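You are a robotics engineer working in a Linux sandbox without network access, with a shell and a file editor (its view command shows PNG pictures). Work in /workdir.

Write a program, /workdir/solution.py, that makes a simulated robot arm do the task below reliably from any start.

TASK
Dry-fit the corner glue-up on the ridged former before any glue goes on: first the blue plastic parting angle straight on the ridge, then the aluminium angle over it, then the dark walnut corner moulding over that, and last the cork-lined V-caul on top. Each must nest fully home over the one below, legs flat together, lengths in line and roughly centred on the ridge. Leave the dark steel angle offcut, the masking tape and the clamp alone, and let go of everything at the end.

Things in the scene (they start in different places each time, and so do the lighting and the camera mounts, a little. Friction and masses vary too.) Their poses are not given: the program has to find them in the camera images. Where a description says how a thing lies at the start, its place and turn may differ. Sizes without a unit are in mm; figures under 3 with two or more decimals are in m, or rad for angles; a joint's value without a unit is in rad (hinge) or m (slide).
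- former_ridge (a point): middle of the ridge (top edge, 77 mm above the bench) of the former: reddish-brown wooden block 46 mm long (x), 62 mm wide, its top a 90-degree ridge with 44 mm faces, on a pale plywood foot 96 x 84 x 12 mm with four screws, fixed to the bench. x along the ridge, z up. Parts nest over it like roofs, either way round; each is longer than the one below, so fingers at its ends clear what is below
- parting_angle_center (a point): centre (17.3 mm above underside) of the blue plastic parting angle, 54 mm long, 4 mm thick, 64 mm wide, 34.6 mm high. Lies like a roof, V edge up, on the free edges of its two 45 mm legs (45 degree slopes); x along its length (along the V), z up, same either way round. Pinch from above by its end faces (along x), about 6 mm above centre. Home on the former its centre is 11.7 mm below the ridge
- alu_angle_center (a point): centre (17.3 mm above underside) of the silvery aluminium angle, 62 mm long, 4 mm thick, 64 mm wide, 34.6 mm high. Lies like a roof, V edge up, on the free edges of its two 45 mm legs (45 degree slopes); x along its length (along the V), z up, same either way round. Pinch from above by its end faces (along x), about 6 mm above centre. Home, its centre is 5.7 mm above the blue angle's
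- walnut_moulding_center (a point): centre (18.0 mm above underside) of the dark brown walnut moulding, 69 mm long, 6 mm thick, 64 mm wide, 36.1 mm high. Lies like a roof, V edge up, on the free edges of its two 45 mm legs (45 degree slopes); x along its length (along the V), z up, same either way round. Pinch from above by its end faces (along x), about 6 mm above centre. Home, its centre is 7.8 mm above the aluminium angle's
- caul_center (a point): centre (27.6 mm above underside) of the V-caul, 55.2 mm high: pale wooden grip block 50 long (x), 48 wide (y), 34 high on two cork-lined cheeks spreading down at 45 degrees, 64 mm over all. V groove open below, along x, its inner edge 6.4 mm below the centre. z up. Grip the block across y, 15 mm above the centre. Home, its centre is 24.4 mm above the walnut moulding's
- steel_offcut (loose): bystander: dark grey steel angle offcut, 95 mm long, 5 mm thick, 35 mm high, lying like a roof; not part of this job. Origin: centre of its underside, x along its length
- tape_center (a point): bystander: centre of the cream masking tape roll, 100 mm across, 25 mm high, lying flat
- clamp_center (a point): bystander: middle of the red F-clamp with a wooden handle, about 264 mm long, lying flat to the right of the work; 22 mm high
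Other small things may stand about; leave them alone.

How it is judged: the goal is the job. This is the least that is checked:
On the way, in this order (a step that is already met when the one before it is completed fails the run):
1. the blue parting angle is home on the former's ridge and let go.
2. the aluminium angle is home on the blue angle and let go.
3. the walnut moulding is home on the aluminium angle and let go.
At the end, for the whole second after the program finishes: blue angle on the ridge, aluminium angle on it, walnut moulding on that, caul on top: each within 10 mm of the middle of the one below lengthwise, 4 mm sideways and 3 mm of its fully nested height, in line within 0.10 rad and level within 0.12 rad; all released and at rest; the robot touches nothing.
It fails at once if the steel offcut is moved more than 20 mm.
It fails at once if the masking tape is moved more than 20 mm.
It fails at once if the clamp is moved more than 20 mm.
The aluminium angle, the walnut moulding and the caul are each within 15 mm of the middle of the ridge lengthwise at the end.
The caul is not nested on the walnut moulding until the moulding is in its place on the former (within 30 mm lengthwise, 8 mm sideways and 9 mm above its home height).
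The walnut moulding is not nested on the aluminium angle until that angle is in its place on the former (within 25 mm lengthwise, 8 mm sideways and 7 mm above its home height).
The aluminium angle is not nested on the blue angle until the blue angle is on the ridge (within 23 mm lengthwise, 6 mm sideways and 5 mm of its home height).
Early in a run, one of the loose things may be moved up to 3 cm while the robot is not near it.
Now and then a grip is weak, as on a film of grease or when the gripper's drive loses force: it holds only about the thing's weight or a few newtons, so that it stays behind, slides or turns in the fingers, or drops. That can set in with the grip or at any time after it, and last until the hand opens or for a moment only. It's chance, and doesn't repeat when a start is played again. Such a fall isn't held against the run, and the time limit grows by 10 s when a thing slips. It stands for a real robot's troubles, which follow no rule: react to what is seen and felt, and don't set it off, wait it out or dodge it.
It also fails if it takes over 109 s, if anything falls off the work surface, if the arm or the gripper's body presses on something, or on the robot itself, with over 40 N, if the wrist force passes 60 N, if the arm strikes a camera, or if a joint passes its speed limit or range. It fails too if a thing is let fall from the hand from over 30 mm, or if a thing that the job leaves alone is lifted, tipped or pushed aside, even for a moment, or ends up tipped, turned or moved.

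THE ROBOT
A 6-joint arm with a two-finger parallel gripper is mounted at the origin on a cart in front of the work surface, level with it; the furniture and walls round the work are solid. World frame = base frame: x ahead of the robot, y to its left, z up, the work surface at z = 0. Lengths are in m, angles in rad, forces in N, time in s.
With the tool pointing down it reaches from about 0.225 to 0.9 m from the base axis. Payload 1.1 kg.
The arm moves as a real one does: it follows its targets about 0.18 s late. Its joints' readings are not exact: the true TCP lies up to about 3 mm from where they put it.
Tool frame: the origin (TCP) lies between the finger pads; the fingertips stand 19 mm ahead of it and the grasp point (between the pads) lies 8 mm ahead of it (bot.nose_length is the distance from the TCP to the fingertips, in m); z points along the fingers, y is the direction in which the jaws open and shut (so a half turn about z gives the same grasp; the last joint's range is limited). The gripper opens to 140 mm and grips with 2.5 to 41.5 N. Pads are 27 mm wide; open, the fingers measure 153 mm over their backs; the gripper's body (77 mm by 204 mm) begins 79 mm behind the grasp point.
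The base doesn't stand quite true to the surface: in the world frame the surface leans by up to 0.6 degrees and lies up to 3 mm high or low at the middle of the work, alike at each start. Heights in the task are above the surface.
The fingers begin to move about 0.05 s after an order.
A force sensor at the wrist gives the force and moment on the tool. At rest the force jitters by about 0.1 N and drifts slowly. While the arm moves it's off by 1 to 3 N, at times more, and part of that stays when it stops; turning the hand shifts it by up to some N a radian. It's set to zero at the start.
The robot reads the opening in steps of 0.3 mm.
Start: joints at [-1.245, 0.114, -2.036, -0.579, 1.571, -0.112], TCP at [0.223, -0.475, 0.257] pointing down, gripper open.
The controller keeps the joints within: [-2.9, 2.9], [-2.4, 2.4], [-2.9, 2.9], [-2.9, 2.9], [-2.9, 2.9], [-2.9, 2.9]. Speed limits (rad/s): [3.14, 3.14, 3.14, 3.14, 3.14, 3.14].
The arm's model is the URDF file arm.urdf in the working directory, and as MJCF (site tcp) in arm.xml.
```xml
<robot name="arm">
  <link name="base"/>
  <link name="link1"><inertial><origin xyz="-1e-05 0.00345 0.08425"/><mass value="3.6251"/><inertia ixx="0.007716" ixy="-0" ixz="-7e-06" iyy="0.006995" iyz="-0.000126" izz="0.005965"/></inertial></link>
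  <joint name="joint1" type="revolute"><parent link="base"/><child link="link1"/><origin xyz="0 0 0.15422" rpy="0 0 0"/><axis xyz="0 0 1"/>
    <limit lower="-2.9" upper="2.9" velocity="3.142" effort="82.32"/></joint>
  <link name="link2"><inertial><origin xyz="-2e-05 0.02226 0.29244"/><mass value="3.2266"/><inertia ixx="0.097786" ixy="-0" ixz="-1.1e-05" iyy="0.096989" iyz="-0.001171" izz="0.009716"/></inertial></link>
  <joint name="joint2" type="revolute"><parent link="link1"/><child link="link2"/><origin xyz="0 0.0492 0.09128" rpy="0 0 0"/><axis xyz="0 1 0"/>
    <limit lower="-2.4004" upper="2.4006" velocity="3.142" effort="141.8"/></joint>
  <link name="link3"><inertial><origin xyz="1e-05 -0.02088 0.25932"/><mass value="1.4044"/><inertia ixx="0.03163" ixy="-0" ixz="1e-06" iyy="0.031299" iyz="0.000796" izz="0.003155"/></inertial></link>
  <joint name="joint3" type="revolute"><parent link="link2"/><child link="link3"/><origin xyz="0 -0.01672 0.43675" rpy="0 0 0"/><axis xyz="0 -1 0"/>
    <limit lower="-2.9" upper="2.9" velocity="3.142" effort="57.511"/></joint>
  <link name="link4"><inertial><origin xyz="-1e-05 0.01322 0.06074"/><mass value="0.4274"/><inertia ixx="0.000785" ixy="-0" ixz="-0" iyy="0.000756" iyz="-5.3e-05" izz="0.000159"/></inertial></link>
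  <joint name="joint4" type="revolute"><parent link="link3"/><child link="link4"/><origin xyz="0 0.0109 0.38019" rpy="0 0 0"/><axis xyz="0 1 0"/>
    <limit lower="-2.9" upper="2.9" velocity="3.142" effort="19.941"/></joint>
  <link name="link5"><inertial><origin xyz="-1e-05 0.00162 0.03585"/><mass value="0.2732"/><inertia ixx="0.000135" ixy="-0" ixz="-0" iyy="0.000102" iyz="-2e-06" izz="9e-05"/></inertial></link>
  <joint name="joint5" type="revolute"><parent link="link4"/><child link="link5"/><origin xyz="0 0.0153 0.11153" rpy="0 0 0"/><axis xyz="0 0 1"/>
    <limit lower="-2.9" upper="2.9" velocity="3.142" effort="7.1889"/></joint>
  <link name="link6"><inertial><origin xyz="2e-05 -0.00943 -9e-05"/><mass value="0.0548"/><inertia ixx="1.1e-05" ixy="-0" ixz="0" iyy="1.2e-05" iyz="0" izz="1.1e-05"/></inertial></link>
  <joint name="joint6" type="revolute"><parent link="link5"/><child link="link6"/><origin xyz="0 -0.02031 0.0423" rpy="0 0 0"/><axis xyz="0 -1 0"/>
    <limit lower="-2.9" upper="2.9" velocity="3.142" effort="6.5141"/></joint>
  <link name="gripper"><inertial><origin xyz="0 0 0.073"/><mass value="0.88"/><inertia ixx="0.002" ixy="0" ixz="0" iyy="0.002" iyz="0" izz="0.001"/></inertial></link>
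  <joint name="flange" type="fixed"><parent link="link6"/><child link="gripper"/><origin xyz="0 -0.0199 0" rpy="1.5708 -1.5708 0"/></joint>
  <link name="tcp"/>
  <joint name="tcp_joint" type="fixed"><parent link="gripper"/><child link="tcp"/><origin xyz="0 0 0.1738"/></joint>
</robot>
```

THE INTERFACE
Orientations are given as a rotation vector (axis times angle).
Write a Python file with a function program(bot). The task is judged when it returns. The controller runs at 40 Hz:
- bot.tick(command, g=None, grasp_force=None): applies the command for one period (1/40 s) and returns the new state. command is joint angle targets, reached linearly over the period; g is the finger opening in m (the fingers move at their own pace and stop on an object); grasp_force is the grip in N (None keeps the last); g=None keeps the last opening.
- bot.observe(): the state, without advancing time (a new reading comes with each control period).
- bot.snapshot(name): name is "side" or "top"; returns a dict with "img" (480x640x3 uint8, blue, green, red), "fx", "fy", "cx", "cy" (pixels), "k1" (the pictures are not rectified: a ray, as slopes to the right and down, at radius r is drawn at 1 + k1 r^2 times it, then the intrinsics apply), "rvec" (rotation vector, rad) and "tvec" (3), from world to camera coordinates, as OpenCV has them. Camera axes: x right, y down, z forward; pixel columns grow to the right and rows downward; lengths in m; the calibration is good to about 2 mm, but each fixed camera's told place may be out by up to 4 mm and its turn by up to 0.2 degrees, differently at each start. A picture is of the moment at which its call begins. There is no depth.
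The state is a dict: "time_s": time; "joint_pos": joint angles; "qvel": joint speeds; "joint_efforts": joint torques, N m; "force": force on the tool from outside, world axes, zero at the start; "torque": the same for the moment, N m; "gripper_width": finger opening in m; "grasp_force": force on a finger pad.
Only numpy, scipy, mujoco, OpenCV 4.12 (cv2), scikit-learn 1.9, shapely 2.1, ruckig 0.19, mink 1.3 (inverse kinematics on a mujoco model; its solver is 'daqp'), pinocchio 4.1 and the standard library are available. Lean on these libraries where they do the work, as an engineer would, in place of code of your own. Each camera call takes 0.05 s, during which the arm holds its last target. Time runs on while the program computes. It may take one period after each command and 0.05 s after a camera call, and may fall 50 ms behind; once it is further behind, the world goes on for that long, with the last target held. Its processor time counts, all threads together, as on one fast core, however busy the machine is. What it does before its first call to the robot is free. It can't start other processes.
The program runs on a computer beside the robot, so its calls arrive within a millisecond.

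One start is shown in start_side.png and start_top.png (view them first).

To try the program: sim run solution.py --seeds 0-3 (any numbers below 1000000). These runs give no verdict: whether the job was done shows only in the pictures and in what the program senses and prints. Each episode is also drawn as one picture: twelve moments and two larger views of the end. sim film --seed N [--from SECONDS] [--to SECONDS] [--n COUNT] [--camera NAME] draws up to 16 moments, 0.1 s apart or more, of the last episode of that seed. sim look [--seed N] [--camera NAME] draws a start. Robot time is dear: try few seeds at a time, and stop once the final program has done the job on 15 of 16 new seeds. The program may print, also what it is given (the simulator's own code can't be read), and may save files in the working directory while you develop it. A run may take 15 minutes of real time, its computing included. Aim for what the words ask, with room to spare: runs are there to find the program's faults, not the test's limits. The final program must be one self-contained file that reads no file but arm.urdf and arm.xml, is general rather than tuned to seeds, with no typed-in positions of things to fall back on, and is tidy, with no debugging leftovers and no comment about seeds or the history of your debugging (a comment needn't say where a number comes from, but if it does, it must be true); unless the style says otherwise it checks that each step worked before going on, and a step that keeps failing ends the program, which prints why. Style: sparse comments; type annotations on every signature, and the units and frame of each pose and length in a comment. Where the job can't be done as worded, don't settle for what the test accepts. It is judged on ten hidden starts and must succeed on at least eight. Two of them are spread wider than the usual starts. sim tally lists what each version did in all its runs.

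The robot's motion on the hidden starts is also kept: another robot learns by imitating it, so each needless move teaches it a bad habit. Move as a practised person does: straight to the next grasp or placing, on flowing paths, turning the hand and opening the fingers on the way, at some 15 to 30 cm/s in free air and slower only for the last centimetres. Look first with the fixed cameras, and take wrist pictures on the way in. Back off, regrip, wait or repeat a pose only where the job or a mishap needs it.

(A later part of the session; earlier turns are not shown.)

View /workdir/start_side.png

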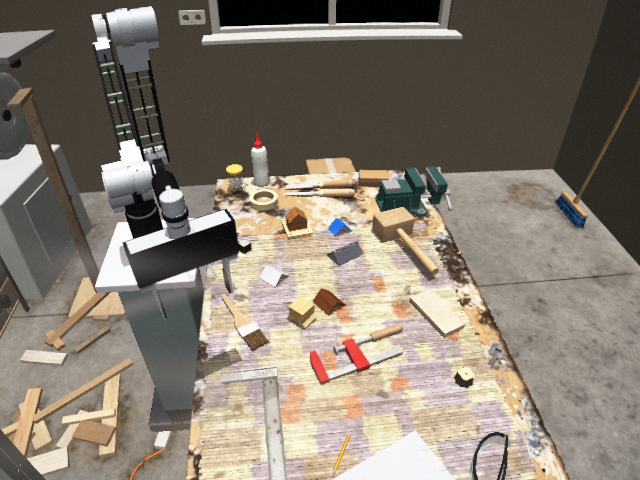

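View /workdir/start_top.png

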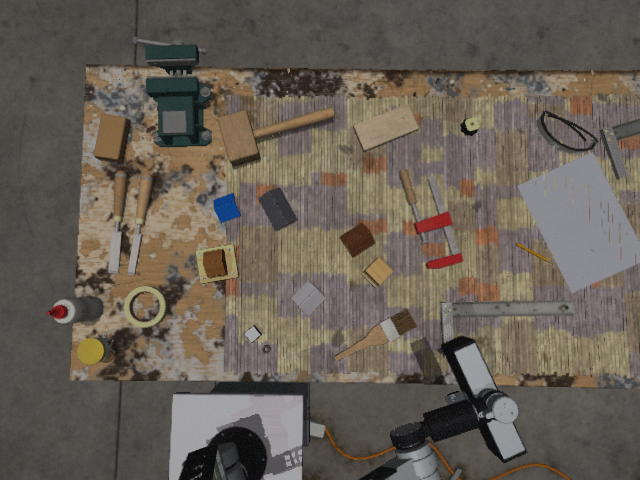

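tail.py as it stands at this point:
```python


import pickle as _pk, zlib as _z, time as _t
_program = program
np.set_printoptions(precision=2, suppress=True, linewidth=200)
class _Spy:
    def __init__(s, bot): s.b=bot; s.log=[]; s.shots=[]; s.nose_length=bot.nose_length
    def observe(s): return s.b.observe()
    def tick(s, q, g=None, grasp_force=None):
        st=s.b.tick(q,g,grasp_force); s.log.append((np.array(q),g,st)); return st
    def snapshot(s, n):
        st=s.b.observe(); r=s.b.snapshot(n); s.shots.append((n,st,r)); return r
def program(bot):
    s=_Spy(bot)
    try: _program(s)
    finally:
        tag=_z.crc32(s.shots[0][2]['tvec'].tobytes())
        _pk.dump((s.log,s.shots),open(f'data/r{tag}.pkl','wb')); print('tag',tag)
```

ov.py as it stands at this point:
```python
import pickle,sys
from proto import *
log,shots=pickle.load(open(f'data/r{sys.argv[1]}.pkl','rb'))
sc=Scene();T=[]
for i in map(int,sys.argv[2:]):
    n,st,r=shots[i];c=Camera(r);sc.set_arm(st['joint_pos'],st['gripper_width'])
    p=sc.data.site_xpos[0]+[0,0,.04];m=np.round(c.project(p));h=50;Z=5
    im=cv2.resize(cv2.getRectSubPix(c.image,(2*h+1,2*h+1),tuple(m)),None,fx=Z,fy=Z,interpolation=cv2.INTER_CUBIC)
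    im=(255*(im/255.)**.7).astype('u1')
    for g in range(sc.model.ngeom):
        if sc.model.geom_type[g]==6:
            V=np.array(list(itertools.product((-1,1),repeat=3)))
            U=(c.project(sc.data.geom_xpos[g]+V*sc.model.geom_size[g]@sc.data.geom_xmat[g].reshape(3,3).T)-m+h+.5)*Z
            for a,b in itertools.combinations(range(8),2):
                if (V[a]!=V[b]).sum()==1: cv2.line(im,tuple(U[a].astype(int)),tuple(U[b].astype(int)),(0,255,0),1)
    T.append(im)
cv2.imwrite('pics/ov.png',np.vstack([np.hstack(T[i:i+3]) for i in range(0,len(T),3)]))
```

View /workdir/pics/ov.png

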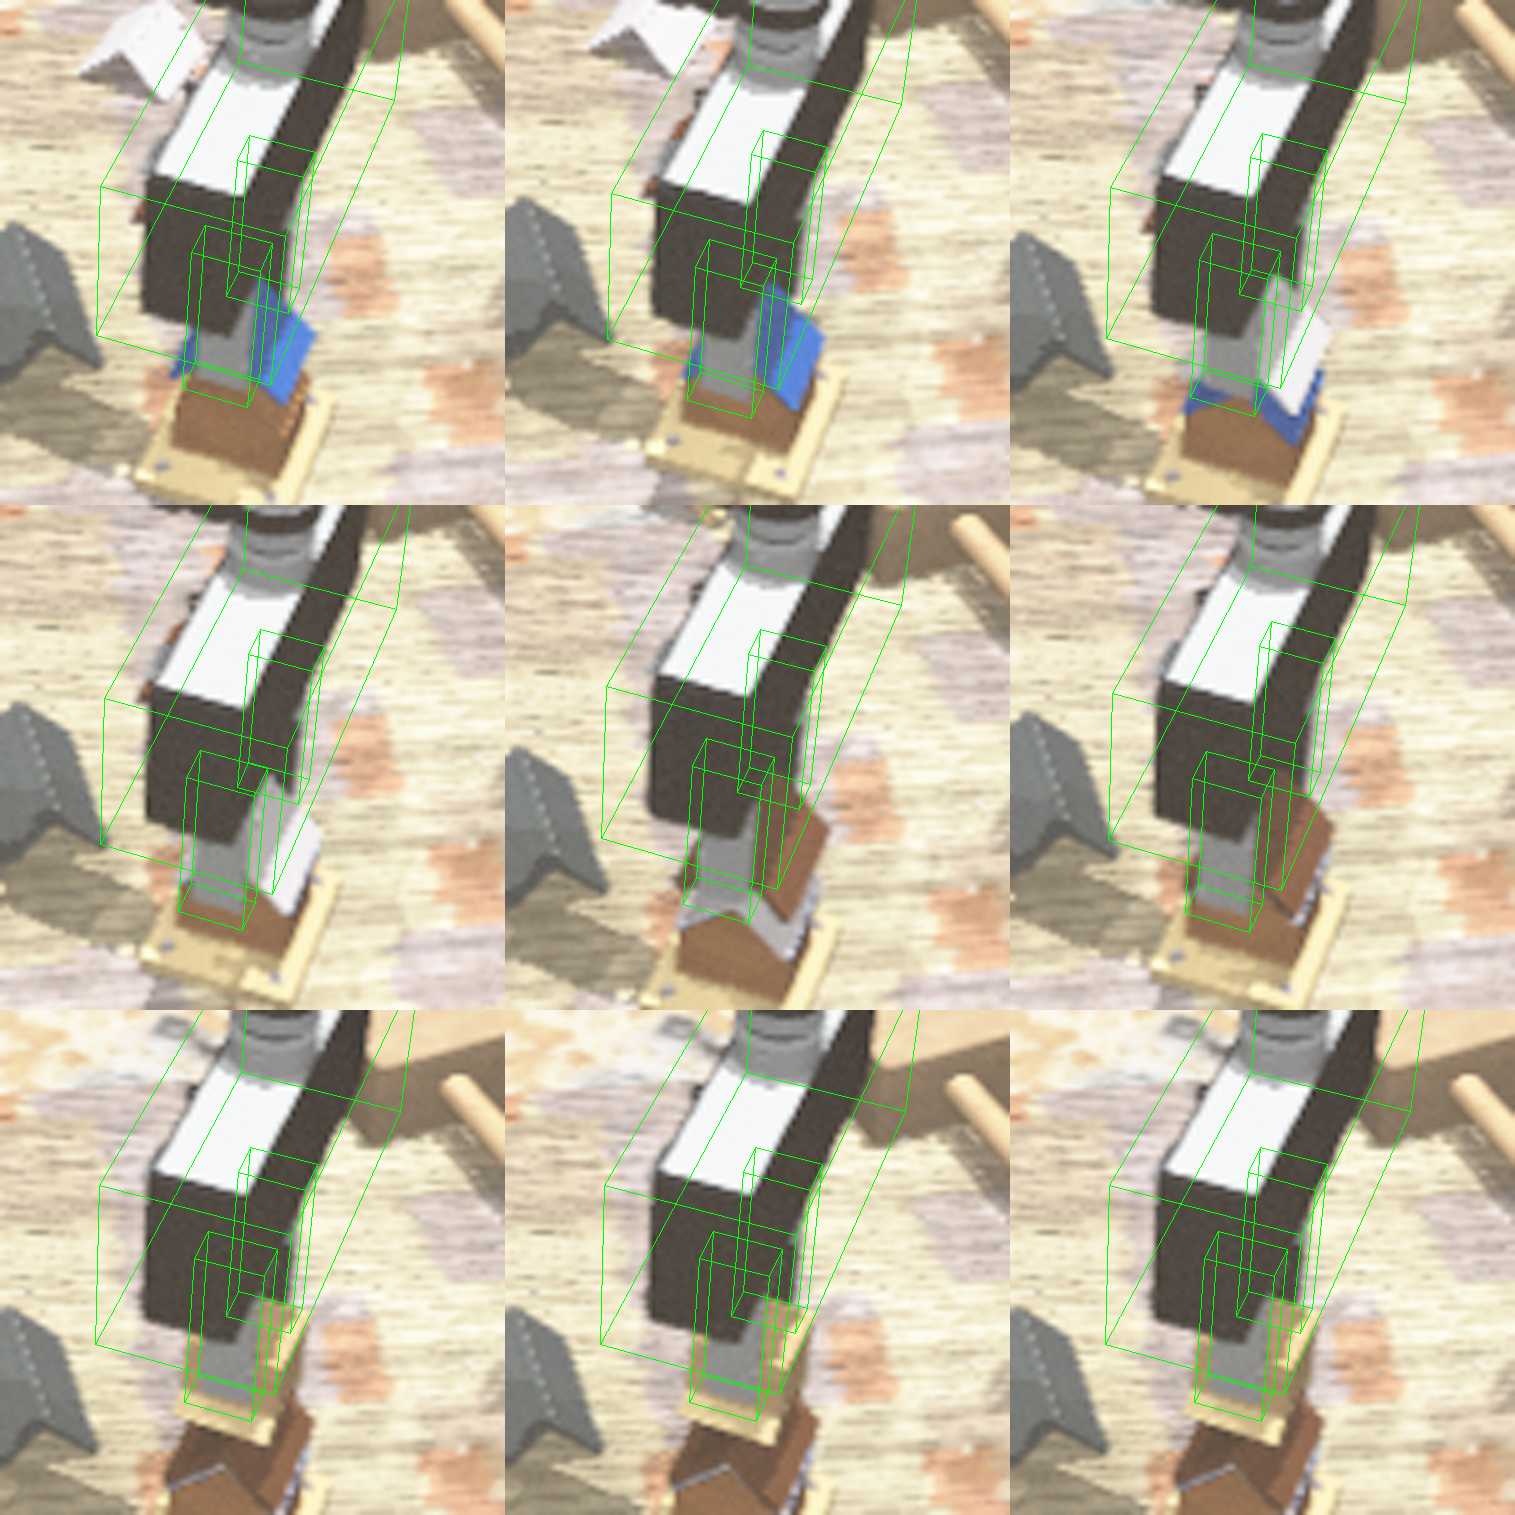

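```bash
cd /workdir; cp solution.py v1.py; cat > rp.py <<'E'
import pickle,sys,importlib,cv2,numpy as np
np.set_printoptions(precision=1,suppress=True,linewidth=200)
S=importlib.import_module(sys.argv[1])
class Bot:
    def __init__(s,tag): s.log,s.shots=pickle.load(open(f'data/r{tag}.pkl','rb'));s.i=0;s.k=0
    def observe(s): return s.shots[min(s.k,len(s.shots)-1)][1]
    def tick(s,*a): s.i+=1;return s.log[s.i-1][2]
    def snapshot(s,n): s.k+=1;assert s.shots[s.k-1][0]==n;return s.shots[s.k-1][2]
T=[]
ref=S.Patch.refine
def refine(p,pose,reach,swing):
    f=ref(p,pose,reach,swing);who=sys._getframe(1).f_code.co_name
    if who=='track': print('track',p.shape.name,(f.pose-pose)*1e3,'%.2f/%.2f'%(f.score,job.scores[p.shape]),pose[:2]*1e3)
    if who in('sight',):
        e=p.edges(f.pose);cam=p.camera;h=18;Z=10
        print('sight',(f.pose-pose)*1e3,'share %.2f'%e.share,'hand',job.arm.hand()*1e3)
        m=np.round(cam.project(f.pose[:3]+[0,0,.015]))
        im=cv2.resize(cv2.getRectSubPix(cam.image,(2*h+1,2*h+1),tuple(m)),None,fx=Z,fy=Z,interpolation=cv2.INTER_CUBIC)
        for u in (cam.project(f.pose[:3]+e.offsets)-m+h+.5)*Z-.5: cv2.circle(im,tuple(np.round(u*8).astype(int)),12,(0,255,0),-1,cv2.LINE_AA,3)
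        T.append(im)
    return f
S.Patch.refine=refine
pr=S.Job.press
def press(j,hold,seat):
    i=j.arm.bot.i;f0=j.arm.state['force'];r=pr(j,hold,seat);n=S.turn_z(j.poses[S.FORMER][3]);b=j.arm.bot
    print('  early %.1f'%(r*1e3),'hand-seat(along,lat)',((j.arm.hand()-seat)[:3]@n)[:2]*1e3,'F',*[(l[2]['force']-f0)@n for l in b.log[b.i-4:b.i+2]]);return r
S.Job.press=press
for tag in sys.argv[2:]:
    job=S.Job(Bot(tag))
    try: job.run()
    except Exception as e: print(repr(e))
    print('former',job.poses[S.FORMER]*1e3,'\n')
while len(T)%4:T.append(0*T[0])
cv2.imwrite('pics/ov.png',np.vstack([np.hstack(T[i:i+4]) for i in range(0,len(T),4)]))
E
python rp.py v1 555796904 4106601365 646288098 3377462867
```

View /workdir/pics/ov.png

```text
track blue angle [-1.   1.7  0.  -7. ] 0.82/0.82 [466.8  42.7]
sight [-1.2 -3.7  0.   0. ] share 0.44 hand [  589.4  -350.9    98.9 -2056.6]
  early 4.4 hand-seat(along,lat) [-0.2 -0.6] F [0.2 0.1 0.4] [ 0.  -1.1  1.8] [-0.2 -1.1  2.4] [-0.1 -0.3  3.2] [-0.3  0.9  5.5] [-0.1  1.7  7. ]
blue angle: it may not be fully home, looking again
track aluminium angle [-0.2  1.2  0.   0. ] 0.65/0.66 [585.6 -27.3]
sight [-0.5 -1.8  0.   0. ] share 0.43 hand [  589.3  -350.8   103.9 -2056.5]
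  early -0.0 hand-seat(along,lat) [ 0.  -0.1] F [-0.3  0.4  0.7] [-0.2  0.3  0.6] [-0.3  0.2  0.8] [-0.3  3.6  5.2] [-0.1  7.2  9.8] [ 0.2  8.2 10.2]
track walnut moulding [0.  0.3 0.  0. ] 0.73/0.68 [ 601.1 -158.5]
sight [ 0.5 -2.2  0.   0. ] share 0.43 hand [  589.6  -349.2   111.6 -2056.4]
  early 0.5 hand-seat(along,lat) [-0.3 -0.1] F [ 0.4 -0.4  0.2] [ 0.4 -0.6  0.1] [0.2 0.9 2.2] [0.4 4.4 7. ] [0.7 6.6 9.2] [1.  6.8 9.7]
track caul [-1.7 -2.3  0.  71. ] 0.60/0.59 [630.   63.4]
sight [-2.3 -4.7  0.   0. ] share 0.69 hand [  590.6  -348.5   145.8 -2055.4]
  early 23.2 hand-seat(along,lat) [ 0.3 -0.6] F [ 0.  -0.3  0.9] [ 0.1 -0.2  1.4] [0.3 0.3 2.4] [0.6 0.9 4.1] [0.5 1.6 6.5] [0.7 2.5 8.3]
caul: a finger landed on the ridge below, shifting along it
  early 23.0 hand-seat(along,lat) [-1.6 -0.8] F [-0.3  0.1  0.1] [-0.4 -0.3  0.2] [-0.4 -0.1  2. ] [-1.   0.7  5.3] [-1.4  1.8  7.8] [-1.2  2.6  9.9]
caul: a finger landed on the ridge below, shifting along it
  early 22.8 hand-seat(along,lat) [-0.4 -1. ] F [ 0.3 -0.   0.1] [ 0.3 -0.   0.3] [-0.5  0.6  2.4] [-0.6  1.2  5.9] [-0.4  2.2  8.3] [-0.4  2.9 10.6]
caul: a finger landed on the ridge below, shifting along it
StepFailed('the caul keeps landing 23 mm above its home')
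former [ 590.7 -353.6    1.3 1084.2] 

track blue angle [ -0.3  -0.3   0.  -14. ] 0.83/0.84 [ 418.2 -195.2]
sight [0.5 4.2 0.  0. ] share 0.46 hand [  451.     46.4    95.  -1826.9]
  early 2.3 hand-seat(along,lat) [0.1 0.1] F [-0.4 -0.4  0.4] [-0.5 -0.3  0.5] [-0.4  0.   0.4] [-1.3  4.   7.2] [-1.6  7.1 11.2] [-1.   8.3 12.2]
track aluminium angle [ -2.    4.7   0.  -47. ] 0.19/0.69 [ 553.5 -195.5]
track aluminium angle [ 19.3 -14.5   0.    0. ] 0.69/0.69 [ 553.5 -195.5]
sight [-4.5  1.3  0.   0. ] share 0.45 hand [  450.5    42.9   101.  -1827.6]
  early 2.6 hand-seat(along,lat) [0.2 0. ] F [0.4 0.3 0.6] [0.2 0.  0.6] [0.1 0.9 1.9] [0.2 2.5 4.3] [ 0.2  7.3 11.3] [ 0.1 10.2 16.6]
track walnut moulding [ 0.   0.6  0.  13. ] 0.71/0.72 [614.9  55.1]
sight [2.7 1.4 0.  0. ] share 0.45 hand [  454.6    43.    108.7 -1824.1]
  early -2.7 hand-seat(along,lat) [ 0.  -0.2] F [-0.3 -0.1  1.2] [-0.2 -0.2  1.5] [-0.2 -0.2  1.6] [-0.5 -0.1  1.2] [-0.4  0.   1.4] [-0.5 -0.1  1.4]
track caul [ 0.8 -2.5  0.   7. ] 0.64/0.62 [ 610.6 -363.2]
sight [2.7 2.  0.  0. ] share 0.59 hand [  453.     41.5   142.1 -3397.7]
  early 1.5 hand-seat(along,lat) [ 0.1 -0.1] F [ 0.2 -0.2  0.6] [-0.1 -0.3  0.4] [ 0.  -0.1  0.5] [-0.1  4.1  7.3] [-1.3  9.6 17.3] [-2.2 12.4 21.3]
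former [ 450.7   49.3   -1.9 1316. ] 

track blue angle [ 0.4  0.   0.  -7. ] 0.76/0.76 [610.5  43.6]
sight [ 2.7 -0.3  0.   0. ] share 0.46 hand [  690.1  -140.3    96.9 -1737.8]
  early 3.7 hand-seat(along,lat) [ 0.  -0.6] F [ 0.1 -1.   1.6] [ 0.3 -0.9  2.2] [ 0.4 -0.6  2.7] [ 0.5 -0.4  3.2] [ 0.7 -0.4  3.7] [ 0.9 -0.4  4.1]
blue angle: it may not be fully home, looking again
track aluminium angle [  0.   1.   0. -37.] 0.66/0.64 [ 549.6 -373.4]
sight [1.3 0.5 0.  0. ] share 0.47 hand [  689.6  -142.    102.  -1740.2]
  early 0.8 hand-seat(along,lat) [ 0.4 -0.2] F [ 0.1 -0.1  0.4] [0.2 0.  0.5] [0.3 1.2 1.8] [0.3 3.  5.4] [0.7 6.2 8.5] [0.6 6.9 9.6]
track walnut moulding [  1.   -0.8   0.  -23. ] 0.71/0.70 [483.7  58.5]
sight [ 0.8 -3.2  0.   0. ] share 0.47 hand [  689.5  -141.1   111.  -1737.3]
  early 4.3 hand-seat(along,lat) [-0.2 -0. ] F [0.1 0.1 0.1] [0.1 0.  0.4] [-0.1 -0.   0.3] [0.5 4.8 7.6] [ 0.7  9.8 12.5] [ 0.6  9.9 12.1]
walnut moulding: it may not be fully home, looking again
track caul [ -0.7  -1.    0.  -50. ] 0.62/0.62 [ 608.4 -291.1]
sight [ 2.  -3.7  0.   0. ] share 0.76 hand [ 688.7 -142.7  143.9 -170. ]
  early 1.5 hand-seat(along,lat) [-0.  -0.1] F [-0.5 -0.   1. ] [-0.6  0.2  0.8] [-0.3  0.1  0.9] [-0.3  3.   5.2] [-0.1  5.4  8.1] [-0.1  6.2  8.6]
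former [ 691.6 -138.5   -0.4 1402.9] 

track blue angle [ 0.5  0.   0.  -7. ] 0.80/0.80 [ 631.2 -100.6]
sight [1.5 1.8 0.  0. ] share 0.44 hand [  579.5  -278.3    97.6 -1888.5]
  early 0.7 hand-seat(along,lat) [-0.  -0.1] F [-0.1 -0.   0.2] [ 0.  -0.3  0.4] [ 0.  -0.   0.6] [0.7 5.5 8. ] [ 1.   7.7 10.9] [ 1.1  8.2 11.4]
track aluminium angle [ 0.5 -0.5  0.   7. ] 0.64/0.64 [455.5  64.3]
sight [ 1.2 -1.8  0.   0. ] share 0.43 hand [  578.7  -280.3   103.7 -1888.8]
  early 4.1 hand-seat(along,lat) [-0.1  0.2] F [-0.5 -0.6  0. ] [-0.4 -0.5  0.3] [-0.7  1.1  1.9] [-0.8  2.9  4.3] [-0.6  3.7  6. ] [-0.5  3.8  5.6]
aluminium angle: it may not be fully home, looking again
track walnut moulding [ 0.5 -0.3  0.   7. ] 0.67/0.68 [ 546.9 -149.5]
sight [ 0.3 -0.5  0.   0. ] share 0.41 hand [  578.6  -280.3   111.  -1888.6]
  early 1.3 hand-seat(along,lat) [-0. -0.] F [0.2 0.1 0. ] [ 0.3 -0.2  0. ] [ 0.1 -0.1 -0.1] [0.7 5.6 7.1] [ 1.2  8.1 10.7] [ 1.5  8.7 11.1]
walnut moulding: it may not be fully home, looking again
track caul [-3.8  3.5  0.  30. ] 0.22/0.61 [ 428.1 -333.9]
track caul [ 23.7   5.8   0.  -20. ] 0.60/0.61 [ 428.1 -333.9]
sight [1.3 2.3 0.  0. ] share 0.61 hand [  577.6  -281.3   145.2 -3460.2]
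  early 1.0 hand-seat(along,lat) [-0.  -0.1] F [-0.1 -0.3  0.2] [-0.2 -0.3  0.3] [0.1 0.8 1.5] [0.6 2.3 4. ] [1.1 4.5 7. ] [1.4 6.  8.7]
former [ 576.3 -279.2    0.7 1252. ]
```

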